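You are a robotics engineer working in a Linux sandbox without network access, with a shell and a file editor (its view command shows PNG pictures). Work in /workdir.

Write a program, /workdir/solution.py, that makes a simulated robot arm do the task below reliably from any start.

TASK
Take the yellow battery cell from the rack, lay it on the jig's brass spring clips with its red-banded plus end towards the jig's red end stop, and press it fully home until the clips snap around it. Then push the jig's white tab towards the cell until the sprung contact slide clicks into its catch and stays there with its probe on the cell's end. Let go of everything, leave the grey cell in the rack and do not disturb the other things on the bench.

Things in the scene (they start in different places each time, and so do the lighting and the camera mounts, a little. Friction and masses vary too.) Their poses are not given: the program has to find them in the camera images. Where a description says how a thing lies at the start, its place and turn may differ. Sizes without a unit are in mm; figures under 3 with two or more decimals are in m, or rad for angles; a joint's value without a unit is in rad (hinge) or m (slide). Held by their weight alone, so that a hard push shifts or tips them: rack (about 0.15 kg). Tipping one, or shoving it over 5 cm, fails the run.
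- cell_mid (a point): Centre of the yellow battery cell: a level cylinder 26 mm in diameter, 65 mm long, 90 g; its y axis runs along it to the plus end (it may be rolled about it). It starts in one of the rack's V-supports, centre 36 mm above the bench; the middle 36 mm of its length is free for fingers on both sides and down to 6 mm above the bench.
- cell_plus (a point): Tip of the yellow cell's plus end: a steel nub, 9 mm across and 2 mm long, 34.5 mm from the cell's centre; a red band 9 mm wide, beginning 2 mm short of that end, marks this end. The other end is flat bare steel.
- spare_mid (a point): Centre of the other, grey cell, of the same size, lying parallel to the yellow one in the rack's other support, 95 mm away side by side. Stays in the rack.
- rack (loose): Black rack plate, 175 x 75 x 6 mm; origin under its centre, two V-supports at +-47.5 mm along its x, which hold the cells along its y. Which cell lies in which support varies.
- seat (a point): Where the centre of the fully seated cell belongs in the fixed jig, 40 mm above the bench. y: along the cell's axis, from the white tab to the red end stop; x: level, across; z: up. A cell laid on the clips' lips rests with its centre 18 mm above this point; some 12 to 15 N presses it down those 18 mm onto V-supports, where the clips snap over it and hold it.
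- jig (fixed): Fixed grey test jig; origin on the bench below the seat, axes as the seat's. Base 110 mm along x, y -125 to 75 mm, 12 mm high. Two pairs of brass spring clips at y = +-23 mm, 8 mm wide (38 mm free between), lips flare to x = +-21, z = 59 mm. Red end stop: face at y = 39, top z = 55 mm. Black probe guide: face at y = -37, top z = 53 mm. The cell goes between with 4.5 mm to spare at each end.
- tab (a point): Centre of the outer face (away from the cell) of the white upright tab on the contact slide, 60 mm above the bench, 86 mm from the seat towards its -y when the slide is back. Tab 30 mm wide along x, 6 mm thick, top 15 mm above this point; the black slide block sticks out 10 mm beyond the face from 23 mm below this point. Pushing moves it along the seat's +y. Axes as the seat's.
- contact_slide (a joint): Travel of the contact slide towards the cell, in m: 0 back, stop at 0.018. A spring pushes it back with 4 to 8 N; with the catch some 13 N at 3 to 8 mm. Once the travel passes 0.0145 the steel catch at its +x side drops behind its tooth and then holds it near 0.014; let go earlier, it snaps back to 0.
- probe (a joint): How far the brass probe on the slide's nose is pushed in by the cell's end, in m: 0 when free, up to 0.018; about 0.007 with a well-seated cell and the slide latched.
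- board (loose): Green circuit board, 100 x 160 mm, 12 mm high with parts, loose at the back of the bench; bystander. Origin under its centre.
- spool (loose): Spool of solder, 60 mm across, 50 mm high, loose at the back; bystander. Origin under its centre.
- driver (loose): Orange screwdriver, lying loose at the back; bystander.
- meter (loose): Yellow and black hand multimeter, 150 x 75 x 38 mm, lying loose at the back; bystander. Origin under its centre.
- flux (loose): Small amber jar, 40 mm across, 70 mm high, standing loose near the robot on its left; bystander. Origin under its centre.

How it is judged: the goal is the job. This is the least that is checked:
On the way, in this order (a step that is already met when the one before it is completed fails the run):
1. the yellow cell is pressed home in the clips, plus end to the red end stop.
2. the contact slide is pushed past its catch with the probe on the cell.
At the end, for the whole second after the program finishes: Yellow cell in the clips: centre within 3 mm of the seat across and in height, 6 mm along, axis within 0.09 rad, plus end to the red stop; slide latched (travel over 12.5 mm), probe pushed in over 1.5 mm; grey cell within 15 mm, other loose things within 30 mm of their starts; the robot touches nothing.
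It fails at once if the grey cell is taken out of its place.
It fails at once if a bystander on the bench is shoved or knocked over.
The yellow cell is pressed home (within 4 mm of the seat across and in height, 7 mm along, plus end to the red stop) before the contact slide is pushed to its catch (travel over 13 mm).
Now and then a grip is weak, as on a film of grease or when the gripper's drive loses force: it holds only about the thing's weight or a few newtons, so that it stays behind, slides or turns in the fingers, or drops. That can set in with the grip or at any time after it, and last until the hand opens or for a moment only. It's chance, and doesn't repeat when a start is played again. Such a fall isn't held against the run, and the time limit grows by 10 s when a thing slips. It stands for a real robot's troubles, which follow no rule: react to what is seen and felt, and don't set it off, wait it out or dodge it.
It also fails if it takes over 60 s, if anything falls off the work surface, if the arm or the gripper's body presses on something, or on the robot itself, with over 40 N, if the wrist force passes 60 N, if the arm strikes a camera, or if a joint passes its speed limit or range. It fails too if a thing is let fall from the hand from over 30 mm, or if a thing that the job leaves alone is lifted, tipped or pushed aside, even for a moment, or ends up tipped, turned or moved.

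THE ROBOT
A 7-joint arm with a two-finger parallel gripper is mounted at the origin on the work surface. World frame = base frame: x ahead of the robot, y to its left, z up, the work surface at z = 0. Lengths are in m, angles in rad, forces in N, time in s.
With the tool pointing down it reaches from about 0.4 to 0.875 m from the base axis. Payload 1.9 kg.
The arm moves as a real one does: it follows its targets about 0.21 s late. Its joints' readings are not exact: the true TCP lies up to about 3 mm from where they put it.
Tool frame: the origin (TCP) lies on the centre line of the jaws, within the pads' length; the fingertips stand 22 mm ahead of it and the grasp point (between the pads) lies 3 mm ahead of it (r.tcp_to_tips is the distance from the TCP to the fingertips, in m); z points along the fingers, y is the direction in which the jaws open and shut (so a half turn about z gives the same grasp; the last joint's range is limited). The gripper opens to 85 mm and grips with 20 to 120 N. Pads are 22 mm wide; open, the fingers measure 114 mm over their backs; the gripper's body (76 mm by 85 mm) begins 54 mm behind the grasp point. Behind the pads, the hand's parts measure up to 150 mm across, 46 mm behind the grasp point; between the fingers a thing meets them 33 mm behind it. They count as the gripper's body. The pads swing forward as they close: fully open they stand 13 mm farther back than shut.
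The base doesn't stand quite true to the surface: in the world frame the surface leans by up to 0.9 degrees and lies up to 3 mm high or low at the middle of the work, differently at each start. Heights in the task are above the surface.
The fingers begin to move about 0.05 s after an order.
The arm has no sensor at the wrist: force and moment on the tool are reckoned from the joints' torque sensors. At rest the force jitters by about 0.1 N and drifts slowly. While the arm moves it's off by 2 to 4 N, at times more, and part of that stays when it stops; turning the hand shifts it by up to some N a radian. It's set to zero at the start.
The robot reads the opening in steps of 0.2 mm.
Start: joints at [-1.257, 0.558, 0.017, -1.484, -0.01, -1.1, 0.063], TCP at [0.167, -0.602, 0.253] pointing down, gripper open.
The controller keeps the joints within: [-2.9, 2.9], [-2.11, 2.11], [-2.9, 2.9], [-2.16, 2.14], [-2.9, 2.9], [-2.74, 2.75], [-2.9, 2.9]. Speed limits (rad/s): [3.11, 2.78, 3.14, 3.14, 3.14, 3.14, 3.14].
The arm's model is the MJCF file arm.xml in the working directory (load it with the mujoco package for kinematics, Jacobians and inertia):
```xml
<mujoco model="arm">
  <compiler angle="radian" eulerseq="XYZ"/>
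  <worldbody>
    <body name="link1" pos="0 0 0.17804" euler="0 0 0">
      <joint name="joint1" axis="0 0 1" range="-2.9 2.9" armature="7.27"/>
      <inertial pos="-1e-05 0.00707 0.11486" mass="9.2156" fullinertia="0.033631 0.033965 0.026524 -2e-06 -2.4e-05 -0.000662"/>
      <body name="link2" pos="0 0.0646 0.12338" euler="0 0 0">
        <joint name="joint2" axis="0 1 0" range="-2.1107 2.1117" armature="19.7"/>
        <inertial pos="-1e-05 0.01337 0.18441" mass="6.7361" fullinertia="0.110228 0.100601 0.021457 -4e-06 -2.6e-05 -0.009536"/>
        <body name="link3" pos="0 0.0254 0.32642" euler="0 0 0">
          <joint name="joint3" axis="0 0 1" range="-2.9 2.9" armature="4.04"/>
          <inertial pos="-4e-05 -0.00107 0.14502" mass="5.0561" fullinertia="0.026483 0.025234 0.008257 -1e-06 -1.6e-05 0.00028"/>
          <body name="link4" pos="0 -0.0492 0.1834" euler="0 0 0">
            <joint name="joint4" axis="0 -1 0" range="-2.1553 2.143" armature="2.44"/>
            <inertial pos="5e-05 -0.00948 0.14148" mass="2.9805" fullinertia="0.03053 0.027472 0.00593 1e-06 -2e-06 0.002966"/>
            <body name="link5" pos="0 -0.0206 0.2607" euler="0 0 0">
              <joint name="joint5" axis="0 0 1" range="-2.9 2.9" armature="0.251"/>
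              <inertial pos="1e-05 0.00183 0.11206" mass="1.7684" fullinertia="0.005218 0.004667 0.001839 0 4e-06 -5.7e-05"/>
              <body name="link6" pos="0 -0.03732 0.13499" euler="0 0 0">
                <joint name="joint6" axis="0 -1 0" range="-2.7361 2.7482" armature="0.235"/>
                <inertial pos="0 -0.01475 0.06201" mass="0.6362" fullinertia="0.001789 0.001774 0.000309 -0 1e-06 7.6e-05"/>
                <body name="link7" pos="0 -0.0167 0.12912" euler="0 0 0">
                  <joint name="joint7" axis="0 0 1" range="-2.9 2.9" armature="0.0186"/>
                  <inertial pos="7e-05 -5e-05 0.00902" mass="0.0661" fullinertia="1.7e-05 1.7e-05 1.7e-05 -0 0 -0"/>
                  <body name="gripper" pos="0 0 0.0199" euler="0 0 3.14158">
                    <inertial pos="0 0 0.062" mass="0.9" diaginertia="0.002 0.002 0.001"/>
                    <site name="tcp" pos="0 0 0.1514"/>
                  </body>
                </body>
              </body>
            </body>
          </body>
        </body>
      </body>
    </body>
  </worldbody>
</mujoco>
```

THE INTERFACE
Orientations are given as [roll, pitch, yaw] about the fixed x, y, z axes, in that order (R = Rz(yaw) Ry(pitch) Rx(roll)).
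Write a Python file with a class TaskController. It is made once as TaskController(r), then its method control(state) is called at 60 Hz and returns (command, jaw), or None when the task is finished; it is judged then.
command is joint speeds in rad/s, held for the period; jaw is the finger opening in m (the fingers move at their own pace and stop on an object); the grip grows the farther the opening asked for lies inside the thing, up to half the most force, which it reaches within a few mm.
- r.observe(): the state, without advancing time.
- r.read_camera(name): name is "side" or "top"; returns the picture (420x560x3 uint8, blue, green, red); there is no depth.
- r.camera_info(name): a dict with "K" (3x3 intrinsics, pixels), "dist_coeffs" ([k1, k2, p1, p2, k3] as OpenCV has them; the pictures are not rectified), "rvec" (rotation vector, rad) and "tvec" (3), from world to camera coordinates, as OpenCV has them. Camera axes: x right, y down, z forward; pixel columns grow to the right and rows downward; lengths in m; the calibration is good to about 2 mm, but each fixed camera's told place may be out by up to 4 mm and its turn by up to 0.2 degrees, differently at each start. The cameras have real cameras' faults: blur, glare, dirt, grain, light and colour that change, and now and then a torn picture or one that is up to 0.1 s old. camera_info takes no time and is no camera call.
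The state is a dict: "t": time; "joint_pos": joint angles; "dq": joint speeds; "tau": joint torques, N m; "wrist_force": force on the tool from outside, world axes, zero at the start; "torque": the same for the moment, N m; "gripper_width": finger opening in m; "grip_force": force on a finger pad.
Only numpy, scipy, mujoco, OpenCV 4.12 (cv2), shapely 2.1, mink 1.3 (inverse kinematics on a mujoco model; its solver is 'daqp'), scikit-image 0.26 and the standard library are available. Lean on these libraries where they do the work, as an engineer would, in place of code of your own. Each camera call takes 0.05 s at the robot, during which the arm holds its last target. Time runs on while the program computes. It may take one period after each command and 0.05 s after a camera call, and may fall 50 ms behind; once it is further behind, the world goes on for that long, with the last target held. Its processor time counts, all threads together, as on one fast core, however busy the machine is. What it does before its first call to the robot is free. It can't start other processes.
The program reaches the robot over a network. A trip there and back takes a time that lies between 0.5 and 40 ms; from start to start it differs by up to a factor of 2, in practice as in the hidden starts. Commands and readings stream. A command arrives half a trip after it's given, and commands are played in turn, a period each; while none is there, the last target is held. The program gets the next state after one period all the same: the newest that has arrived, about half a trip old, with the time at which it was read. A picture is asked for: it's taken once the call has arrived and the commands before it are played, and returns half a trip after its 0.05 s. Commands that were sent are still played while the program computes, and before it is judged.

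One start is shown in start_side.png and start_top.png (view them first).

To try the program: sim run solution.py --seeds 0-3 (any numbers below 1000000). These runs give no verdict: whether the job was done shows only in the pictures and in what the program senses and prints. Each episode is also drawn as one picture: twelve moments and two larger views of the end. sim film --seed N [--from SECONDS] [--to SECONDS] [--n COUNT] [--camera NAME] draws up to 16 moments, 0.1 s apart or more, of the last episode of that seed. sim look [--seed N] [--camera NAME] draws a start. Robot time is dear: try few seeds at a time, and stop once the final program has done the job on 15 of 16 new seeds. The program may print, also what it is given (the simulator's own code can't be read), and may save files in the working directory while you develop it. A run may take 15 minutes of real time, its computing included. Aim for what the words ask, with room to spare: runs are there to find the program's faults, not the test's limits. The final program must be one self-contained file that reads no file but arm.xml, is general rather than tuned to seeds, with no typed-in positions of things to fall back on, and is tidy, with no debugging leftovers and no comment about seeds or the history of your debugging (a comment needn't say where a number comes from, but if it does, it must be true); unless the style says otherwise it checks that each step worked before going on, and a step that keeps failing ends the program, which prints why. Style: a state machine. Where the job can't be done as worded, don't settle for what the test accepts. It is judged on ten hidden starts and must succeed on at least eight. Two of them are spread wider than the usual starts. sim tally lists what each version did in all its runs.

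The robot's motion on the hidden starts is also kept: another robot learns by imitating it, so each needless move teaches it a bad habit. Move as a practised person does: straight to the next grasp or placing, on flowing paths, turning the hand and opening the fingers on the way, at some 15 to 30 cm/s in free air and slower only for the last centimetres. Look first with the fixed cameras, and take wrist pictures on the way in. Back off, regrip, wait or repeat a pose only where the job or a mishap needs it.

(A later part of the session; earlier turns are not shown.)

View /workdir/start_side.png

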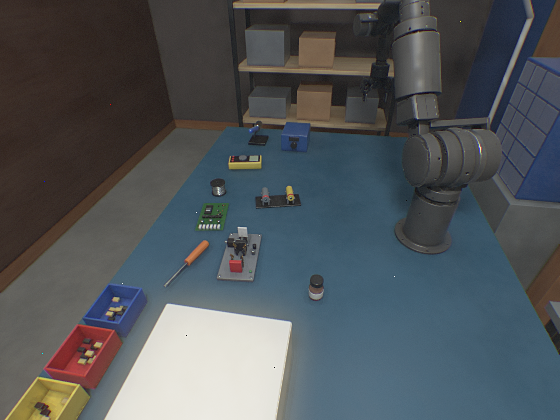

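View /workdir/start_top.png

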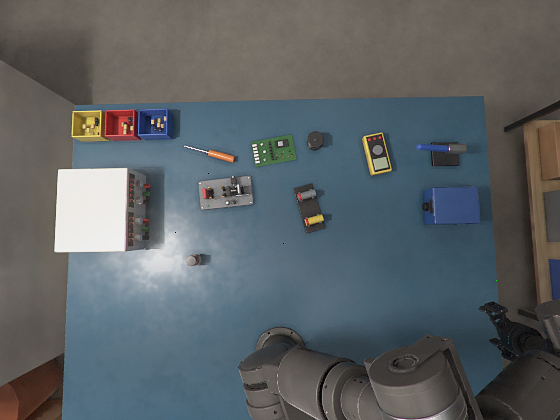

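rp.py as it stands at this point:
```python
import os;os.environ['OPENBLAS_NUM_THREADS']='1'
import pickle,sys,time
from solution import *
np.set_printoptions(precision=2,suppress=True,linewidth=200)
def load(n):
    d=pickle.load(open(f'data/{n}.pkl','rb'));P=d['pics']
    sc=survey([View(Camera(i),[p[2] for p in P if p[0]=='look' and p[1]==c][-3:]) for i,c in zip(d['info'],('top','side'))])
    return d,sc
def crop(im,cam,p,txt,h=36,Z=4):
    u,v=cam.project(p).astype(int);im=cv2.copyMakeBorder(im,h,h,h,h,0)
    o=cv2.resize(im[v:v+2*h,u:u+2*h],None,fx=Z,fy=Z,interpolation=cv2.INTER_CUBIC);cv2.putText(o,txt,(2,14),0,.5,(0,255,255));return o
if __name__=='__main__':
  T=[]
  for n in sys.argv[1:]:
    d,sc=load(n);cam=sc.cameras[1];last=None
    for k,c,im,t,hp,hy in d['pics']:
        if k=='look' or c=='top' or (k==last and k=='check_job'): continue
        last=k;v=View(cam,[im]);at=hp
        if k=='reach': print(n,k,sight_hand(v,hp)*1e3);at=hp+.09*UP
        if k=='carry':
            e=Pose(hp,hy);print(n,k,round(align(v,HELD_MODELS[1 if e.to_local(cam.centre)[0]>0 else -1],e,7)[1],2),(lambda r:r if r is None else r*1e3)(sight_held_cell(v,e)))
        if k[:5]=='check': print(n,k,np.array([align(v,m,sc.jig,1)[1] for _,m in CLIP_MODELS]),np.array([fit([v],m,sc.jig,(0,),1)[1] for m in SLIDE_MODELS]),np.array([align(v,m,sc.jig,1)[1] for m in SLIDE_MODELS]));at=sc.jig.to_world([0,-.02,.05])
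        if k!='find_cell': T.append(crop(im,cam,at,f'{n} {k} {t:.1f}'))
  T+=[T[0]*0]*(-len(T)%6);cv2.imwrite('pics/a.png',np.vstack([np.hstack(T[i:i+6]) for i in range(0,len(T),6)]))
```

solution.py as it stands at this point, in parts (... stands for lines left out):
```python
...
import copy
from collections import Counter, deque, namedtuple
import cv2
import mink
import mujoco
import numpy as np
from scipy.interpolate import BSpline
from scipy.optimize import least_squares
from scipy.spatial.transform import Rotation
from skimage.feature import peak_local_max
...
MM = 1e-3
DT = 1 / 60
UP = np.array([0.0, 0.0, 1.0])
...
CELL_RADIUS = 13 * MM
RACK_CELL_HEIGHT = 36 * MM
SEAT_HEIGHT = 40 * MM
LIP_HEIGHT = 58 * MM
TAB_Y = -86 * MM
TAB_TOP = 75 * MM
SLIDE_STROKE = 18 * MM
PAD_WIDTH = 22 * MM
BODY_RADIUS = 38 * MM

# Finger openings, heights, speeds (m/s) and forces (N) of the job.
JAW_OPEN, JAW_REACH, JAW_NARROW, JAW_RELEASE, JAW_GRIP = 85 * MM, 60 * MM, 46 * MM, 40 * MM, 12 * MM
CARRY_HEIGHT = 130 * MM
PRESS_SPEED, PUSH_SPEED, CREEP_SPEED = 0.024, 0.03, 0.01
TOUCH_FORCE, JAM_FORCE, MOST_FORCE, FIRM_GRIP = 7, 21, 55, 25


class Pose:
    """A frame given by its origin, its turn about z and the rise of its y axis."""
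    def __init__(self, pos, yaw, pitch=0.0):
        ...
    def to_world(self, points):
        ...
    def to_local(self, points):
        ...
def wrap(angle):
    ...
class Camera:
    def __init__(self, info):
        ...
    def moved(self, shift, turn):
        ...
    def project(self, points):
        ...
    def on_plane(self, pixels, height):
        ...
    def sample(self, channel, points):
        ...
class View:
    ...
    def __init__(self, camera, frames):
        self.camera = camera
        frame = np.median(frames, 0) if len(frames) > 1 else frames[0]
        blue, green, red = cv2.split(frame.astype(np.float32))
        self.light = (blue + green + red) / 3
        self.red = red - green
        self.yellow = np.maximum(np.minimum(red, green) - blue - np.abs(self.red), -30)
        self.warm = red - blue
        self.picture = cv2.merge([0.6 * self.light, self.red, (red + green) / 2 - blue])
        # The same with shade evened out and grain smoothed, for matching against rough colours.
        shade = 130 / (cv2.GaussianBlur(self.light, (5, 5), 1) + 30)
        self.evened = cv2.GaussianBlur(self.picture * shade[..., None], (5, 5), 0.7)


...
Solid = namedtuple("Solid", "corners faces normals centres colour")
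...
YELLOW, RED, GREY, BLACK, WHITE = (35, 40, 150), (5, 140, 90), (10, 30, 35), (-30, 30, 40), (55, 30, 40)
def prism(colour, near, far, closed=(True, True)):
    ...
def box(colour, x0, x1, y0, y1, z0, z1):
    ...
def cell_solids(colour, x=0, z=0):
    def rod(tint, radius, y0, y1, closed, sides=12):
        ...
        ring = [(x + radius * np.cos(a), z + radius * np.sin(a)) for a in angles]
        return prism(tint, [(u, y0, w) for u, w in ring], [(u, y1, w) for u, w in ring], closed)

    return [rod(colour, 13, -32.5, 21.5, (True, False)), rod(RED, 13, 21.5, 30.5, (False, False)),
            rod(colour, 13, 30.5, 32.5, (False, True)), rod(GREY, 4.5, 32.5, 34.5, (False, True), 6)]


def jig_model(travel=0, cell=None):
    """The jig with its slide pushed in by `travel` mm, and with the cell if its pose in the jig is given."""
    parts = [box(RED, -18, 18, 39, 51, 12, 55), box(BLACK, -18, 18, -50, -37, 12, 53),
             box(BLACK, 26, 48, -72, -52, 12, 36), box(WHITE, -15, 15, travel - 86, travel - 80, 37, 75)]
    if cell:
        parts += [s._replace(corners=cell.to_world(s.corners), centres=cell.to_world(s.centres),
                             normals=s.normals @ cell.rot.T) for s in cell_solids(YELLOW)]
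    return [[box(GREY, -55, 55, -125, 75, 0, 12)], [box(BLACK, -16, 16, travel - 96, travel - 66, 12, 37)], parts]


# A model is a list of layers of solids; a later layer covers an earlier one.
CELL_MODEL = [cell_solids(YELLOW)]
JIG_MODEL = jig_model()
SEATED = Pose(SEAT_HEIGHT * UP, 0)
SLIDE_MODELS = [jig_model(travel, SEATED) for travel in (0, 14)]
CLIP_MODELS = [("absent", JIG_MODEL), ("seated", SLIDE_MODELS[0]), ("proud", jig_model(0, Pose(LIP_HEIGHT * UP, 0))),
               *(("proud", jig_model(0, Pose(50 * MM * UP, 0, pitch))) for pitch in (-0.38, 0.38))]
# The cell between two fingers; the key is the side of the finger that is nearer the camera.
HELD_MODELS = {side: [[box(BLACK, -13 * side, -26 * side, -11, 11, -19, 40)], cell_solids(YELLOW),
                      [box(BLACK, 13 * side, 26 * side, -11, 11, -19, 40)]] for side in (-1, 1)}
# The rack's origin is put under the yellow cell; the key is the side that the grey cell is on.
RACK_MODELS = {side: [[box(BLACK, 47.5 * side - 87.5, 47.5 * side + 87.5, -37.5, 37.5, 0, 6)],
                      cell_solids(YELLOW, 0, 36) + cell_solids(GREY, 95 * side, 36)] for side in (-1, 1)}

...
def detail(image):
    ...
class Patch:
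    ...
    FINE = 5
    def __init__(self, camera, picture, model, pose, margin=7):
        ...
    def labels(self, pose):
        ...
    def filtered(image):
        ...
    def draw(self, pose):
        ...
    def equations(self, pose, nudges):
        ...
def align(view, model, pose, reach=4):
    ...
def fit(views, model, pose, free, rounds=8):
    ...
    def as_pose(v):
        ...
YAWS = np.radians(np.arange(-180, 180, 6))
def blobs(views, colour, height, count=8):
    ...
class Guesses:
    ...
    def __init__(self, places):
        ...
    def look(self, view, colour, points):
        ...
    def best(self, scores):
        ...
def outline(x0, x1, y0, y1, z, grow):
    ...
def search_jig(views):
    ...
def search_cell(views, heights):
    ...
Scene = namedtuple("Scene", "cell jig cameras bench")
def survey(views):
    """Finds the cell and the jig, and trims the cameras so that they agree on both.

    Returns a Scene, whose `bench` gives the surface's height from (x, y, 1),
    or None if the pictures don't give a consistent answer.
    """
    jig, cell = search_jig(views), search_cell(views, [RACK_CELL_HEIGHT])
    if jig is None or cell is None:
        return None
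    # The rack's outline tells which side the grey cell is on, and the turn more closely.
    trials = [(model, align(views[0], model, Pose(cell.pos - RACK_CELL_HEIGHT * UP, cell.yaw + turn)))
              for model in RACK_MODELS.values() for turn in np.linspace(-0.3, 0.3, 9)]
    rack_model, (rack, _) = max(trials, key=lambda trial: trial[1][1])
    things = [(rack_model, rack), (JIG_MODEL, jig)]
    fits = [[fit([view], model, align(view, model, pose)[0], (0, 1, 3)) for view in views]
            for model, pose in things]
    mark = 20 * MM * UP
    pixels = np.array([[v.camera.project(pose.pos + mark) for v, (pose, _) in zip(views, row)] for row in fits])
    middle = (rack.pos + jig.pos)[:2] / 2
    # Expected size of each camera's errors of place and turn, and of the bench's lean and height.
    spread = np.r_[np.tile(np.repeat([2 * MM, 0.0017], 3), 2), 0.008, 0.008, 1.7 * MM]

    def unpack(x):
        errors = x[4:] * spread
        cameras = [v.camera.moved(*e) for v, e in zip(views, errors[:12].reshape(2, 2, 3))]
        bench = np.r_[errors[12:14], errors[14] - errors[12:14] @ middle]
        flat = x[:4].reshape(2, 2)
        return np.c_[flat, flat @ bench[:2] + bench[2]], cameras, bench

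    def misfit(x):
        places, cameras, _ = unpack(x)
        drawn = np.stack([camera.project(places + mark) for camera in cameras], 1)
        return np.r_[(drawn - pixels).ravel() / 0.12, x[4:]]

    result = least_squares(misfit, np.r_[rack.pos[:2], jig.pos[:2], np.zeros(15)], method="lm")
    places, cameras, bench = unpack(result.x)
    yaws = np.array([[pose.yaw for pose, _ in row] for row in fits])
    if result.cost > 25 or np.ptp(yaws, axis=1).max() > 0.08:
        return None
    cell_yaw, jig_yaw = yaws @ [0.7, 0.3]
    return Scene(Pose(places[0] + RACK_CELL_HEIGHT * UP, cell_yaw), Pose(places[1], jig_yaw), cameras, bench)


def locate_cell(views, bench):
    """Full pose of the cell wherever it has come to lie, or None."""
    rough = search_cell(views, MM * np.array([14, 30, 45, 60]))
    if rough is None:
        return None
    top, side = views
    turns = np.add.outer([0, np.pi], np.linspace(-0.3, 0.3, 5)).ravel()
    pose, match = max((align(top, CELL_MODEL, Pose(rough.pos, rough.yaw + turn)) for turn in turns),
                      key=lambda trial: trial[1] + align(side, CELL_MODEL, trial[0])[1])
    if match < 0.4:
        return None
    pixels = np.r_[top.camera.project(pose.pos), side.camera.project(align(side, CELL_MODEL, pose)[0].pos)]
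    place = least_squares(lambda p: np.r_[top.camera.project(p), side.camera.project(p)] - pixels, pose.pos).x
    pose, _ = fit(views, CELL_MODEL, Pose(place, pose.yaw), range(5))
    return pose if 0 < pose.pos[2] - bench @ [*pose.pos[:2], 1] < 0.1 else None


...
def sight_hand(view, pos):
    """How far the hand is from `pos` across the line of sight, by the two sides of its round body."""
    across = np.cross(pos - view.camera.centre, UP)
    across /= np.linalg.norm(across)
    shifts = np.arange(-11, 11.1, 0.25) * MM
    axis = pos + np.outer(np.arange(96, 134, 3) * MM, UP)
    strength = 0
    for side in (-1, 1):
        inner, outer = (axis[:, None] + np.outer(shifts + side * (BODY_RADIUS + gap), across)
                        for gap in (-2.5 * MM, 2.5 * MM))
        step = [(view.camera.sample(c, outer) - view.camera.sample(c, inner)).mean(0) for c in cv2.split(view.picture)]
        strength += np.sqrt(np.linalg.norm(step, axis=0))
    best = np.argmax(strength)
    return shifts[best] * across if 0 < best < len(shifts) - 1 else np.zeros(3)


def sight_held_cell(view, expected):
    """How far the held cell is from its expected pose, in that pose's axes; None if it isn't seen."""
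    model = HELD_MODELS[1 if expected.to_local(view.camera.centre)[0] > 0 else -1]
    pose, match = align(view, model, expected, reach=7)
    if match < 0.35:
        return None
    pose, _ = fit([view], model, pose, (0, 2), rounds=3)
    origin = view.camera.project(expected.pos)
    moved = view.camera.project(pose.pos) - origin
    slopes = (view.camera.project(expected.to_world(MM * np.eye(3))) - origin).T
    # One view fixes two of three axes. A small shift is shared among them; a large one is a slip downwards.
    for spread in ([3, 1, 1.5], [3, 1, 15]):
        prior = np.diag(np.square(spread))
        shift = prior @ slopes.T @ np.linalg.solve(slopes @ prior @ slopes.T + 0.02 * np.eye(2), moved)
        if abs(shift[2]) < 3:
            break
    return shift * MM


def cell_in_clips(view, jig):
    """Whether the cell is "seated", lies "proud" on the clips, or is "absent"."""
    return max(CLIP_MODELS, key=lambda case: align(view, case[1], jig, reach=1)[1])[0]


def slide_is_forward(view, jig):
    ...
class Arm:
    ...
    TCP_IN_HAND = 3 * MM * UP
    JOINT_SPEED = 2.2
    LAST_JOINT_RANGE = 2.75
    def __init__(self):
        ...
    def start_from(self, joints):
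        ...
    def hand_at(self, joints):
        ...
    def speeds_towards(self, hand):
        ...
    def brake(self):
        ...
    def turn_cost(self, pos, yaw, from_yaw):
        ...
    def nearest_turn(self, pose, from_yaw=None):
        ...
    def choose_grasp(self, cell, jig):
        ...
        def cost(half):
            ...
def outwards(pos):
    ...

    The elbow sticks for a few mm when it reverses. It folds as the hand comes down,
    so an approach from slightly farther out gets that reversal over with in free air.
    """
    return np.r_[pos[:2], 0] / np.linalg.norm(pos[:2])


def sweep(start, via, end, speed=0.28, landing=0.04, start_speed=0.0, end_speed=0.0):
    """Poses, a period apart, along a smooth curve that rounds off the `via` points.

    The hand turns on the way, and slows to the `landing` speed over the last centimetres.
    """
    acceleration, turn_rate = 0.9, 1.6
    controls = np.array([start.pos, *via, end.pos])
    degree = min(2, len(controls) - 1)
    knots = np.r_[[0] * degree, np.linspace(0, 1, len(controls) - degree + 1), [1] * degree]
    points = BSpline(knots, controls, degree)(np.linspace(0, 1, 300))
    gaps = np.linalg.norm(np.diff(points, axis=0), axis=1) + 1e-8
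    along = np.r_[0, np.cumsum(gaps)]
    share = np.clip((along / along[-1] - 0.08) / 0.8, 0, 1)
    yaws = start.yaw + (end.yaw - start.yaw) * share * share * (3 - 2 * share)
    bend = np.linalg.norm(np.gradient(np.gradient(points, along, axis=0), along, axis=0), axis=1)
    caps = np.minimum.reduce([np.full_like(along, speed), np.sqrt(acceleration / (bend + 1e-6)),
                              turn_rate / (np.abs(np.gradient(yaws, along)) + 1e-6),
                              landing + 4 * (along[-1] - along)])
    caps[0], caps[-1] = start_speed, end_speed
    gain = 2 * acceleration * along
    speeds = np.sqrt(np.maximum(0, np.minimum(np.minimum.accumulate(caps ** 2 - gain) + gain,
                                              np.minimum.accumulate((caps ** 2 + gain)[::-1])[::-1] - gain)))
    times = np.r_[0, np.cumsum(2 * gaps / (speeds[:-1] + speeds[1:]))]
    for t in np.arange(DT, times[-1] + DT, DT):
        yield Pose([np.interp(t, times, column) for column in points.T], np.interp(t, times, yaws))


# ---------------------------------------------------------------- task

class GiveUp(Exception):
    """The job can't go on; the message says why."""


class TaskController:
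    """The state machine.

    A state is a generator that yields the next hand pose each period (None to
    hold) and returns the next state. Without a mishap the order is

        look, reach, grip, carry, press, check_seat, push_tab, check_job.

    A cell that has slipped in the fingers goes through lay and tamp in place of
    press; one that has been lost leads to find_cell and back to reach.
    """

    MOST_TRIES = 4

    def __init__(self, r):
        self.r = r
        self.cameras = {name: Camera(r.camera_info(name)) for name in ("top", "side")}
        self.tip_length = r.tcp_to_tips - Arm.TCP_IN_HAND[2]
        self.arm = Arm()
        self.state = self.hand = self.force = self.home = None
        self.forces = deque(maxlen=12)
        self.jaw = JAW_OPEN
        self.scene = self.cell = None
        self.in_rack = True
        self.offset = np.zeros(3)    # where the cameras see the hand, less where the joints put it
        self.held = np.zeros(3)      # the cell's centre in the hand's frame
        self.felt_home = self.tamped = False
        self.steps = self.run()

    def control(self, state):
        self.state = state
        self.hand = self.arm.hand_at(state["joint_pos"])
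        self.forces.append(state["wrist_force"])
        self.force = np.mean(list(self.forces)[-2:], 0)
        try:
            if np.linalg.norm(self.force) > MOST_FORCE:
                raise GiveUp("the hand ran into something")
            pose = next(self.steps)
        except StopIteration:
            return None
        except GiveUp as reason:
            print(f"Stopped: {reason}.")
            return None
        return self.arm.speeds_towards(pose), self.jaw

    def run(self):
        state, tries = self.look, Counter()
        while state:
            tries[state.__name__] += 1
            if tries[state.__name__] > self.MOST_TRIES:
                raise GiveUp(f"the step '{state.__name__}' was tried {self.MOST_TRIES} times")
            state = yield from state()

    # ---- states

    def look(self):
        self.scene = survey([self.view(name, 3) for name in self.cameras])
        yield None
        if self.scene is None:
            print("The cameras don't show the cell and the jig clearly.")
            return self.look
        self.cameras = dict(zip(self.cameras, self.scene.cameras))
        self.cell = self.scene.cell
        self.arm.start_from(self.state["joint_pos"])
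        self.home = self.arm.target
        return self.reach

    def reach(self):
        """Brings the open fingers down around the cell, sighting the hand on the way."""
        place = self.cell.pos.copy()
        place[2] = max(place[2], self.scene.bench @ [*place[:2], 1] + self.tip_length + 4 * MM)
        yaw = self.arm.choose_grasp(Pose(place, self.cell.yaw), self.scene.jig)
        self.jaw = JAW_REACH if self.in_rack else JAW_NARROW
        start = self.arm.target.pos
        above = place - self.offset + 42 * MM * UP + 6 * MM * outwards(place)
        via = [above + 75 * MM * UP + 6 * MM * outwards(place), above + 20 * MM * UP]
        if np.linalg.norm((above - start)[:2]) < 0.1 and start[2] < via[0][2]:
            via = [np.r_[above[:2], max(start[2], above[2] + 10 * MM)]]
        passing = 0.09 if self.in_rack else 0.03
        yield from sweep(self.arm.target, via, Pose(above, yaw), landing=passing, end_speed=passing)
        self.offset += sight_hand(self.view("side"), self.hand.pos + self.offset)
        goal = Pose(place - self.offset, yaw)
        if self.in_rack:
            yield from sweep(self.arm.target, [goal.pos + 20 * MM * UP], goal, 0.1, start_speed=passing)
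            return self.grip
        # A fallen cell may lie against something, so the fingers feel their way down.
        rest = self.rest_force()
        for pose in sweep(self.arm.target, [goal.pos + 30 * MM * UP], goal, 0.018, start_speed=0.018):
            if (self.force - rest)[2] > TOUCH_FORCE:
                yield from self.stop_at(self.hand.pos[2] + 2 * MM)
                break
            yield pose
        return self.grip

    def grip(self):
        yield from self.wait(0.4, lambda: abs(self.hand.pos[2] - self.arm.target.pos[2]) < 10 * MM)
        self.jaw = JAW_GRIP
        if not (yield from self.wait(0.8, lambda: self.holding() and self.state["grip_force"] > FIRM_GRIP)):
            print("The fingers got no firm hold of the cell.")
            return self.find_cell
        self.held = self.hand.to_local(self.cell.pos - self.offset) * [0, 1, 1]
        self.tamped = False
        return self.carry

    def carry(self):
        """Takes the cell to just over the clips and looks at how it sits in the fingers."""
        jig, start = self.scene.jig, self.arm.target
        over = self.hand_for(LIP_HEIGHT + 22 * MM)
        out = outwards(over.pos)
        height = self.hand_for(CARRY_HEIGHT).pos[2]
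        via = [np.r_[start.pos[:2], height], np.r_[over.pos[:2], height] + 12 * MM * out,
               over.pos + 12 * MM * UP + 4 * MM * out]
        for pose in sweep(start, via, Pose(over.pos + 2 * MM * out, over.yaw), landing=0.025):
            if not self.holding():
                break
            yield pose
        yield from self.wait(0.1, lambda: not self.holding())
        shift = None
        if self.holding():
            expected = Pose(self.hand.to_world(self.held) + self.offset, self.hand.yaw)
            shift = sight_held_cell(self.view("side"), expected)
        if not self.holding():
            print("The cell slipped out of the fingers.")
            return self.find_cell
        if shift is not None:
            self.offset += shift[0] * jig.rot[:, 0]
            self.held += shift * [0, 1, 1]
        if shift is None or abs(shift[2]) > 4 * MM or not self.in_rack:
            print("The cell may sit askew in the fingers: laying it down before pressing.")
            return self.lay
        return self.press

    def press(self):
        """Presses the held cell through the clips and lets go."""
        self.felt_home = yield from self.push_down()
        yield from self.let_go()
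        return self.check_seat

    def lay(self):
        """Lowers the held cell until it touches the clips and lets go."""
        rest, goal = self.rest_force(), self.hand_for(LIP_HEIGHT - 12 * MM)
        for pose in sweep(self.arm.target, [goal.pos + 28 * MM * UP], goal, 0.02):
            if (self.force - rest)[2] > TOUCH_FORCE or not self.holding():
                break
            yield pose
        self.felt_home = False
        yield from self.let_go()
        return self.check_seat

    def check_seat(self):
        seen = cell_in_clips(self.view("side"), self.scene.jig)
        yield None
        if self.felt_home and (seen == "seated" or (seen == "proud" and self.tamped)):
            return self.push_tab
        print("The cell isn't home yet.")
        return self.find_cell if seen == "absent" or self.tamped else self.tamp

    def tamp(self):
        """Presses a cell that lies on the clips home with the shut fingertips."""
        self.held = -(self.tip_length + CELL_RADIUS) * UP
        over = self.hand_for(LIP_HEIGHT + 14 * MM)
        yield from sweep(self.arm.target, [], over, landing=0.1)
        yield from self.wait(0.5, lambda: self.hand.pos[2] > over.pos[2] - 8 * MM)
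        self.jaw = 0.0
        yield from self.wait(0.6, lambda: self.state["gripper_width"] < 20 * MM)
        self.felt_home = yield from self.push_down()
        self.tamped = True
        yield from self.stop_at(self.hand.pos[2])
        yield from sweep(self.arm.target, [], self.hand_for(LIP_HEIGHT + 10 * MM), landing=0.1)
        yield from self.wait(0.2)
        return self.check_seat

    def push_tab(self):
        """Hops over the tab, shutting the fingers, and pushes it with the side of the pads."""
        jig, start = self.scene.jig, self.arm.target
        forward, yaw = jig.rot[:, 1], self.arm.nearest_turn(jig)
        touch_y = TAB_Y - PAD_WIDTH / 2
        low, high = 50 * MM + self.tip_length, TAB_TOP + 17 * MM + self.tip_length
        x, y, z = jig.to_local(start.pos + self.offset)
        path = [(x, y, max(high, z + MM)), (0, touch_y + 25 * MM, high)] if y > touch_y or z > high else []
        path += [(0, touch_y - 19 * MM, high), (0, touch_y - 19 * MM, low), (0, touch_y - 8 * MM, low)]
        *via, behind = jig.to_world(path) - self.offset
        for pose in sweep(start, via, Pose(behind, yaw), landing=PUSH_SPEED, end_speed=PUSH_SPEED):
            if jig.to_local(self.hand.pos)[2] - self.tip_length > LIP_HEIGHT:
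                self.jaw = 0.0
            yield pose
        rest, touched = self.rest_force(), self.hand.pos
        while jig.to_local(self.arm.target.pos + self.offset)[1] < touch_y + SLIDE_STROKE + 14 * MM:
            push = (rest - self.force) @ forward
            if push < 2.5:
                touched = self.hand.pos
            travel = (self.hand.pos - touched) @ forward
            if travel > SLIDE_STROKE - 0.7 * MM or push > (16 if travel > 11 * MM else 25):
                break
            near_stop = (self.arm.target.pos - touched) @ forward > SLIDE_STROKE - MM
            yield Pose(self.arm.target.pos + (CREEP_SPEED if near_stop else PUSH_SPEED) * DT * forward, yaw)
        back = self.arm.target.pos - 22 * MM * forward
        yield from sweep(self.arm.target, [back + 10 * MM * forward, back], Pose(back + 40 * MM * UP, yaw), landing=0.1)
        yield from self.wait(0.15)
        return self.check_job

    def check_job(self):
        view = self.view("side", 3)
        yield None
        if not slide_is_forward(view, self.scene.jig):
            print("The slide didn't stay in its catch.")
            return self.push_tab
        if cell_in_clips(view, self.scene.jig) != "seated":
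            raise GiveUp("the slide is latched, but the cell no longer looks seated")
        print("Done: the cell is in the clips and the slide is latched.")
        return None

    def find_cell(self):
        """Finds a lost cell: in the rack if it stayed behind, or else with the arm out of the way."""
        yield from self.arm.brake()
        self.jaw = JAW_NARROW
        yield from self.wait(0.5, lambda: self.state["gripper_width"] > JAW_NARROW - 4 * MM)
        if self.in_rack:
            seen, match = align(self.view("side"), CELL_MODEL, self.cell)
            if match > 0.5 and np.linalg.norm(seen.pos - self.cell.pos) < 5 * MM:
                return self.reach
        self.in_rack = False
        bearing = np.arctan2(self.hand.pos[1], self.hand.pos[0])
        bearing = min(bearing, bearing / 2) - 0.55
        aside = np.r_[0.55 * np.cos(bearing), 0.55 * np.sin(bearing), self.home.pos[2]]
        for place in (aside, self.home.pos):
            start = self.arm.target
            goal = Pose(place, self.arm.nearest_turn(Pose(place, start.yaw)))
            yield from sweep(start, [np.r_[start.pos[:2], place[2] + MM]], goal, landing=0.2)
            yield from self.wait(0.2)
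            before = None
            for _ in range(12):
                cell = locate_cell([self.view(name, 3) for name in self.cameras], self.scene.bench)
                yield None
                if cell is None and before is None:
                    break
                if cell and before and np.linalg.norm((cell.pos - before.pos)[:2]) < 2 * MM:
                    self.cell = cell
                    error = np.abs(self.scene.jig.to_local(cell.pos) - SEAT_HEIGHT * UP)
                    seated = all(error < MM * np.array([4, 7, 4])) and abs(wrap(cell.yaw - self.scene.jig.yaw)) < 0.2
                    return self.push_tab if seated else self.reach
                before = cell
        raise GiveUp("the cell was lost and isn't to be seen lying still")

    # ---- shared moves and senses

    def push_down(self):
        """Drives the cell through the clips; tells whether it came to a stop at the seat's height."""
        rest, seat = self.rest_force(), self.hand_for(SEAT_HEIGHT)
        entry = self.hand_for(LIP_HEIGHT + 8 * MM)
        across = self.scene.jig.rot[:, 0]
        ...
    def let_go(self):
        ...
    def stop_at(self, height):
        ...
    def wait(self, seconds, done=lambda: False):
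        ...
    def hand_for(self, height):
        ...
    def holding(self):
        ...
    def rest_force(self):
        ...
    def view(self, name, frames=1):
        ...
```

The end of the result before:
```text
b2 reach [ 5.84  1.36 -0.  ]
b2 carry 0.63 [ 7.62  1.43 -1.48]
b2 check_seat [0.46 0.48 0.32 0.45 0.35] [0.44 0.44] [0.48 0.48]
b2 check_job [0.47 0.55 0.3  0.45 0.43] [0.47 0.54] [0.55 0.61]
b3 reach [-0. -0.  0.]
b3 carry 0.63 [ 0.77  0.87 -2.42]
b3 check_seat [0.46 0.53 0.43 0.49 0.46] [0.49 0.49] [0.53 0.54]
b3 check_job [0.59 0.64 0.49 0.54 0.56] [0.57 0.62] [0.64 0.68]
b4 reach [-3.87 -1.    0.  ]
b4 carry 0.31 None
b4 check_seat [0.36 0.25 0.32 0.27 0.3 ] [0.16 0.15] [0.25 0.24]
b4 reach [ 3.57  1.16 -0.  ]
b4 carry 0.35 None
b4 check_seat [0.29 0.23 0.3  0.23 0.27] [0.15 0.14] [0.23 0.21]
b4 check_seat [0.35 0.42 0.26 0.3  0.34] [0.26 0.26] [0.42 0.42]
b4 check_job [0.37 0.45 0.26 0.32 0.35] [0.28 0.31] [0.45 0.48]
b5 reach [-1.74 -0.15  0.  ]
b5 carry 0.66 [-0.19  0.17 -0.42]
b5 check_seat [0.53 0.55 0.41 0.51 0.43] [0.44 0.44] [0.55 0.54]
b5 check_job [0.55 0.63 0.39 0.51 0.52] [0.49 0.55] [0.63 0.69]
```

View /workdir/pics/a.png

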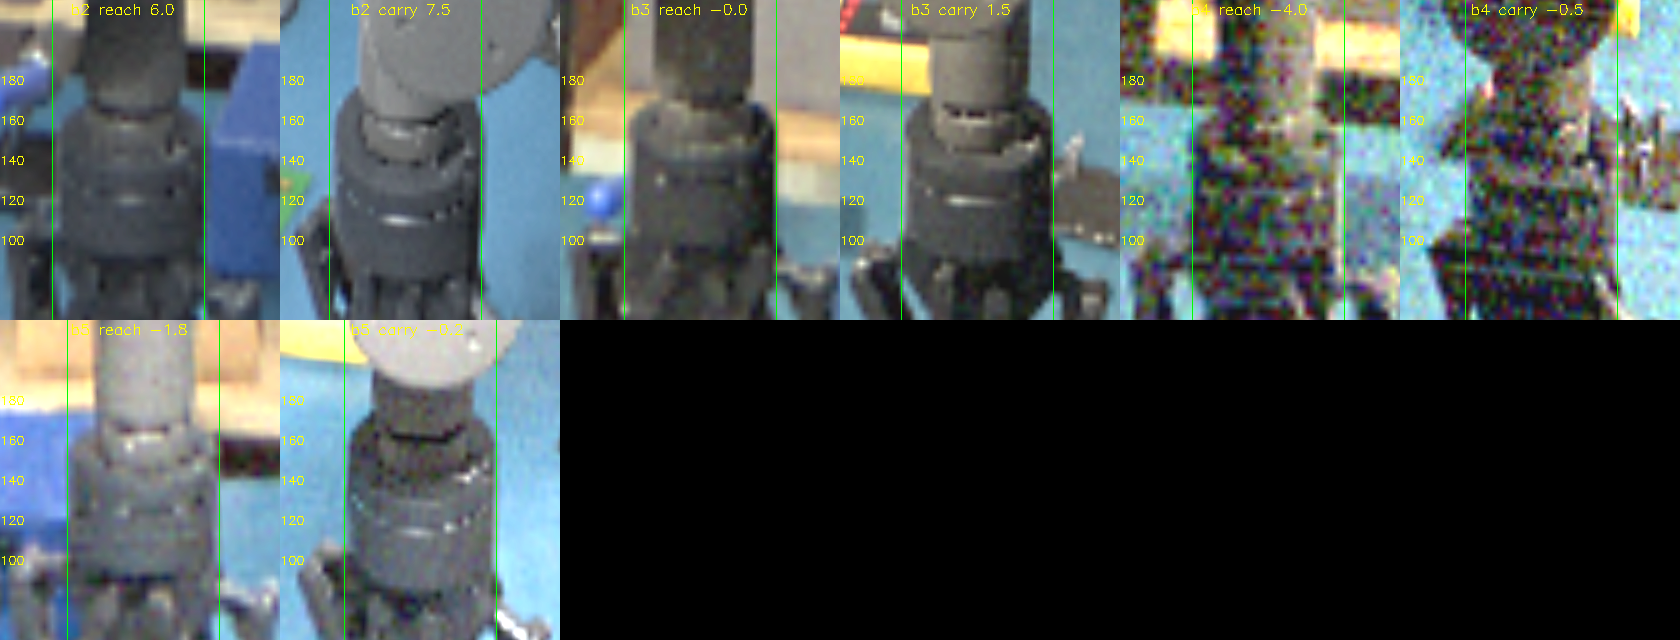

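```bash
cd /workdir; cat > ed.py <<'E'
s=open('solution.py').read()
def rep(a,b):
    global s
    assert s.count(a)==1,a
    s=s.replace(a,b)
def between(a,b,new):
    global s
    i=s.index(a);j=s.index(b,i) if b else len(s);s=s[:i]+new+s[j:]
def save(): open('solution.py','w').write(s)
E
python - <<'E'
from ed import *
rep("BODY_RADIUS = 38","BODY_RADIUS = 37")
rep("np.arange(96, 134, 3)","np.arange(104, 150, 3)")
rep("CARRY_HEIGHT = 130","CARRY_HEIGHT = 125")
rep('''        self.picture = cv2.merge([0.6 * self.light, self.red, (red + green) / 2 - blue])
''','''        amber = (red + green) / 2 - blue
        self.picture = cv2.merge([0.6 * self.light, self.red, amber])
''')
rep('''        self.evened = cv2.GaussianBlur(self.picture * shade[..., None], (5, 5), 0.7)
''','''        self.amber = amber * shade
        self.evened = cv2.GaussianBlur(cv2.merge([0.5 * self.light, self.red * shade, self.amber]), (5, 5), 0.7)
''')
between("CLIP_MODELS =","# The cell between",'''CLIP_MODELS = {height: jig_model(0, height / MM) for height in (SEAT_HEIGHT, LIP_HEIGHT)}
''')
rep("SEATED = Pose(SEAT_HEIGHT * UP, 0)\n","")
rep("jig_model(travel, SEATED)","jig_model(travel, SEAT_HEIGHT / MM)")
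rep("def jig_model(travel=0, cell=None):","def jig_model(travel=0, cell_height=None):")
rep("and with the cell if its pose in the jig is given.","and with the cell over the seat if its height is given.")
between("    if cell:\n        parts","    return [[box(GREY",'''    if cell_height:
        parts += cell_solids(YELLOW, 0, cell_height)
''')
rep('''    return max(CLIP_MODELS, key=lambda case: align(view, case[1], jig, reach=1)[1])[0]
''','''    height = max(CLIP_MODELS, key=lambda h: align(view, CLIP_MODELS[h], jig, reach=1)[1])
    back = [(x, y, z / MM + 12) for z in CLIP_MODELS for x in (-4, 0, 4) for y in range(2, 20, 4)]
    on_cell, on_base = (view.camera.sample(view.amber, jig.to_world(MM * np.array(points)))
                        for points in (back, outline(-55, 55, -20, 75, 12, -10)))
    if np.median(on_cell.reshape(2, -1), 1).max() - np.median(on_base) < 40:
        return "absent"
    return "seated" if height == SEAT_HEIGHT else "proud"
''')
rep('''    for spread in ([3, 1, 1.5], [3, 1, 15]):''','''    for spread in ([2, 1, 2], [2, 1, 15]):''')
rep("0.02 * np.eye(2)","0.08 * np.eye(2)")
rep("if abs(shift[2]) < 3:","if shift[2] > -3:")
rep("in that pose's axes; None if it isn't seen.","in that pose's axes; zero if it isn't seen clearly.")
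rep('''    if match < 0.35:
        return None''','''    if match < 0.35:
        return np.zeros(3)''')
between("        out = outwards(over.pos)","    def press(self)",'''        out, back = outwards(over.pos), short_of(over.pos, start.pos, 80 * MM)
        # The farther the cell has to go, the higher it is lifted, up to a height that clears the tab.
        apex = over.pos + min(CARRY_HEIGHT - HOVER_HEIGHT, 5 * MM + 2 * np.linalg.norm(back)) * UP
        via = [np.r_[start.pos[:2], apex[2]], apex + back + 8 * MM * out, apex + 12 * MM * out]
        for pose in sweep(start, via, Pose(over.pos + 2 * MM * out, over.yaw), landing=0.025):
            if not self.holding():
                break
            yield pose
        if (yield from self.wait(0.1, lambda: not self.holding())):
            print("The cell slipped out of the fingers.")
            return self.find_cell
        shift = sight_held_cell(self.view("side"), Pose(self.hand.to_world(self.held) + self.offset, self.hand.yaw))
        self.offset += shift[0] * jig.rot[:, 0]
        self.held += shift * [0, 1, 1]
        if shift[2] < -5 * MM or not self.in_rack:
            print("The cell may sit askew in the fingers: laying it down before pressing.")
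            return self.lay
        return self.press

''')
rep("over = self.hand_for(LIP_HEIGHT + 22 * MM)","over = self.hand_for(HOVER_HEIGHT)")
rep("CARRY_HEIGHT = 125 * MM","CARRY_HEIGHT, HOVER_HEIGHT = 125 * MM, 80 * MM")
rep('''def sweep(start''','''def short_of(goal, start, distance):
    """A level step from the goal back towards the start, of at most half the way."""
    step = (start - goal) * [1, 1, 0]
    return step * min(0.5, distance / (np.linalg.norm(step) + 1e-9))


def sweep(start''')
rep('''        via = [above + 75 * MM * UP + 6 * MM * outwards(place), above + 20 * MM * UP]
        if np.linalg.norm((above - start)[:2]) < 0.1 and start[2] < via[0][2]:''','''        corner = above + 95 * MM * UP + 8 * MM * outwards(place)
        via = [corner + short_of(corner, start, 0.12) + 15 * MM * UP, corner, above + 15 * MM * UP]
        if np.linalg.norm((above - start)[:2]) < 0.1 and start[2] < corner[2]:''')
between("    mark = 20 * MM * UP","def locate_cell",'''    mark = 20 * MM * UP
    pixels = np.array([[v.camera.project(pose.pos + mark) for v, (pose, _) in zip(views, row)] for row in fits])
    yaws, quality = np.array([[(pose.yaw, share) for pose, share in row] for row in fits]).transpose(2, 0, 1)
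    if quality.max(1).min() < 0.25:
        return None
    middle = (rack.pos + jig.pos)[:2] / 2
    # Expected size of each camera's errors of place and turn, and of the bench's lean and height.
    spread = np.r_[np.tile(np.repeat([2 * MM, 0.0017], 3), 2), 0.008, 0.008, 1.7 * MM]

    def unpack(x):
        errors = x[4:] * spread
        cameras = [v.camera.moved(*e) for v, e in zip(views, errors[:12].reshape(2, 2, 3))]
        bench = np.r_[errors[12:14], errors[14] - errors[12:14] @ middle]
        flat = x[:4].reshape(2, 2)
        return np.c_[flat, flat @ bench[:2] + bench[2]], cameras, bench

    def misfit(x, used):
        places, cameras, _ = unpack(x)
        drawn = np.stack([camera.project(places + mark) for camera in cameras], 1)
        return np.r_[(drawn - pixels)[used].ravel() / 0.12, x[4:]]

    # If the four fits disagree, the poorer of each thing's two is left out in turn.
    poorer = quality < quality.max(1, keepdims=True)
    for doubted in ([0, 0], *np.eye(2)[np.argsort(quality.min(1) / quality.max(1))]):
        used = ~(poorer & np.array(doubted, bool)[:, None])
        result = least_squares(misfit, np.r_[rack.pos[:2], jig.pos[:2], np.zeros(15)], method="lm", args=(used,))
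        turns = np.average(yaws, 1, used * [0.7, 0.3])
        if result.cost < 12 and np.abs(yaws - turns[:, None])[used].max() < 0.035:
            places, cameras, bench = unpack(result.x)
            return Scene(Pose(places[0] + RACK_CELL_HEIGHT * UP, turns[0]), Pose(places[1], turns[1]), cameras, bench)
    return None


''')
rep('''        yield from sweep(self.arm.target, [], over, landing=0.1)
''','''        start = self.arm.target
        yield from sweep(start, [np.r_[over.pos[:2], (start.pos[2] + over.pos[2]) / 2]], over, landing=0.1)
''')
between("                    error = np.abs(self.scene.jig","                before = cell",'''                    return self.next_for(cell)
''')
rep('''    # ---- shared moves and senses
''','''    def next_for(self, cell):
        """The state that takes up the job with the cell lying where it was found."""
        x, y, z = self.scene.jig.to_local(cell.pos)
        in_line = abs(x) < 4 * MM and abs(wrap(cell.yaw - self.scene.jig.yaw)) < 0.2
        if in_line and abs(y) < 7 * MM and abs(z - SEAT_HEIGHT) < 4 * MM:
            return self.push_tab
        return self.tamp if in_line and abs(y) < 4 * MM and not self.tamped else self.reach

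    # ---- shared moves and senses
''')
save()
E
cat > ts.py <<'E'
from rp import *
import solution as S,glob
F=S.fit;log=[]
def fit(*a,**k): r=F(*a,**k);log.append(r);return r
S.fit=fit
def amb(view,jig):
    back = [(x, y, z / MM + 12) for z in CLIP_MODELS for x in (-4, 0, 4) for y in range(2, 20, 4)]
    a,b = (view.camera.sample(view.amber, jig.to_world(MM * np.array(points))) for points in (back, outline(-55, 55, -20, 75, 12, -10)))
    return round(np.median(a.reshape(2, -1), 1).max() - np.median(b))
for n in sys.argv[1:]:
  if n[0]=='s':
    d=pickle.load(open(f'data/{n}.pkl','rb'));log.clear()
    vs=[View(Camera(d[k+'_info']),d[k][:3]) for k in('top','side')];sc=survey(vs)
    print(n,sc is not None,*[f"| {(a[0].pos[:2]*1e3).round()} {np.degrees(a[0].yaw):.1f} d {((b[0].pos-a[0].pos)[:2]*1e3).round(1)} {np.degrees(b[0].yaw-a[0].yaw):.1f} q {a[1]:.2f} {b[1]:.2f}" for a,b in zip(log[0::2],log[1::2])],end=' ')
    if sc: vs[1].camera=sc.cameras[1];print('amber',amb(vs[1],sc.jig),'slide %.3f'%-np.subtract(*[F([vs[1]],m,sc.jig,(0,),1)[1] for m in SLIDE_MODELS]),end='')
    print()
  else:
    d,sc=load(n);print(n,[(amb(v,sc.jig),cell_in_clips(v,sc.jig),round(np.subtract(*[align(v,m,sc.jig,1)[1] for m in CLIP_MODELS.values()]).item(),2)) for v in [View(sc.cameras[1],[p[2]]) for p in d['pics'] if p[0][:5]=='check'][:-2]], 'slide %.3f'%-np.subtract(*[F([View(sc.cameras[1],[p[2] for p in d['pics'][-3:]])],m,sc.jig,(0,),1)[1] for m in SLIDE_MODELS]))
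E
sed -i 's/for _,m in CLIP_MODELS/for m in CLIP_MODELS.values()/' rp.py
python ts.py s{0..15} b2 b3 b4 b5; python rp.py b2 b3 b4 b5 | grep -v check
```

```text
s0 True | [528. -93.] 38.1 d [-6.2  0.5] 0.2 q 0.85 0.86 | [510. 157.] -19.4 d [-6.2 -2.2] -0.0 q 0.56 0.50 amber 2 slide -0.098
s1 True | [503. -95.] -13.7 d [ 1.7 -4.4] 0.6 q 0.86 0.84 | [530. 229.] 17.9 d [ 3.  -3.7] 0.0 q 0.54 0.56 amber 3 slide -0.086
s2 True | [ 543. -187.] -18.3 d [0.5 8.8] 0.0 q 0.70 0.82 | [527. 229.] -16.3 d [0.5 3.2] -0.0 q 0.34 0.49 amber 2 slide -0.112
s3 True | [ 587. -268.] -5.5 d [-1.3  0.9] -0.7 q 0.87 0.82 | [533.  63.] 3.7 d [-1.1  2.7] -0.4 q 0.57 0.61 amber 2 slide -0.121
s4 True | [ 601. -219.] -2.4 d [3.9 4.8] 0.9 q 0.87 0.56 | [566. 103.] -17.0 d [2.8 4.3] 0.3 q 0.53 0.29 amber -5 slide -0.020
s5 True | [ 386. -247.] -12.4 d [1.4 5.7] -0.0 q 0.80 0.83 | [514. 129.] -8.8 d [ 0.  -0.8] 0.1 q 0.53 0.52 amber 4 slide -0.087
s6 True | [635. -86.] -6.5 d [ 2.1 -0.6] 0.0 q 0.63 0.69 | [622. 113.] -4.9 d [4.3 0.9] -0.4 q 0.45 0.53 amber 3 slide -0.109
s7 True | [ 497. -211.] -16.1 d [3.  2.2] -0.3 q 0.89 0.84 | [617. 141.] -10.9 d [ 4.3 -1.3] -0.2 q 0.52 0.51 amber 0 slide -0.077
s8 True | [ 606. -153.] 15.6 d [-2.1 -3.4] 0.4 q 0.85 0.85 | [400. 346.] 11.4 d [-2.9 -1.8] 0.1 q 0.53 0.33 amber -2 slide -0.041
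s9 True | [ 535. -274.] -13.7 d [-3. 13.] 0.5 q 0.51 0.85 | [681.  53.] 10.9 d [-7.2 14.6] 0.8 q 0.34 0.56 amber -3 slide -0.085
s10 True | [ 503. -340.] -10.3 d [-0.3  8.9] 0.6 q 0.87 0.89 | [548. 164.] -14.4 d [-2.3  5.7] 0.5 q 0.46 0.48 amber 0 slide -0.101
s11 True | [ 445. -229.] -15.5 d [7.6 2.6] -0.5 q 0.74 0.80 | [408. 264.] -18.9 d [6.6 4.9] 0.1 q 0.41 0.37 amber 3 slide -0.040
s12 True | [ 485. -226.] -22.0 d [ 3.8 -5. ] 0.6 q 0.83 0.63 | [456. 155.] -12.7 d [ 1.6 -1.1] 0.3 q 0.49 0.36 amber 7 slide -0.021
s13 True | [ 476. -246.] -20.3 d [-4.  -0.5] 0.8 q 0.67 0.88 | [525. 119.] -9.7 d [-4.9 -1.1] 0.4 q 0.36 0.57 amber 10 slide -0.099
s14 True | [ 560. -137.] -1.9 d [ 3.6 -3.6] -0.2 q 0.86 0.85 | [636. 209.] 14.6 d [ 3.1 -2. ] -0.0 q 0.51 0.34 amber -4 slide -0.032
s15 True | [ 509. -320.] -29.0 d [-4.3 10.3] -0.1 q 0.72 0.79 | [525. 312.] -18.0 d [-1.6 -1.8] -0.6 q 0.56 0.22 amber 1 slide -0.013
b2 [(72, 'seated', 0.16), (71, 'seated', 0.24)] slide 0.075
b3 [(72, 'seated', 0.1), (71, 'seated', 0.16)] slide 0.061
b4 [(53, 'proud', -0.07), (65, 'proud', -0.07), (63, 'seated', 0.17), (64, 'seated', 0.2)] slide 0.047
b5 [(70, 'seated', 0.13), (65, 'seated', 0.24)] slide 0.066
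b2 reach [ 2.19  0.51 -0.  ]
b2 carry 0.65 [ 6.24  1.33 -0.73]
b3 reach [-0.97 -0.26  0.  ]
b3 carry 0.65 [ 0.67  0.49 -2.27]
b4 reach [-1.45 -0.37  0.  ]
b4 carry 0.33 [0. 0. 0.]
b4 reach [-1.66 -0.54  0.  ]
b4 carry 0.36 [-0.35  0.51 -2.16]
b5 reach [-1.25 -0.11  0.  ]
b5 carry 0.65 [-0.14  0.09 -0.42]
```

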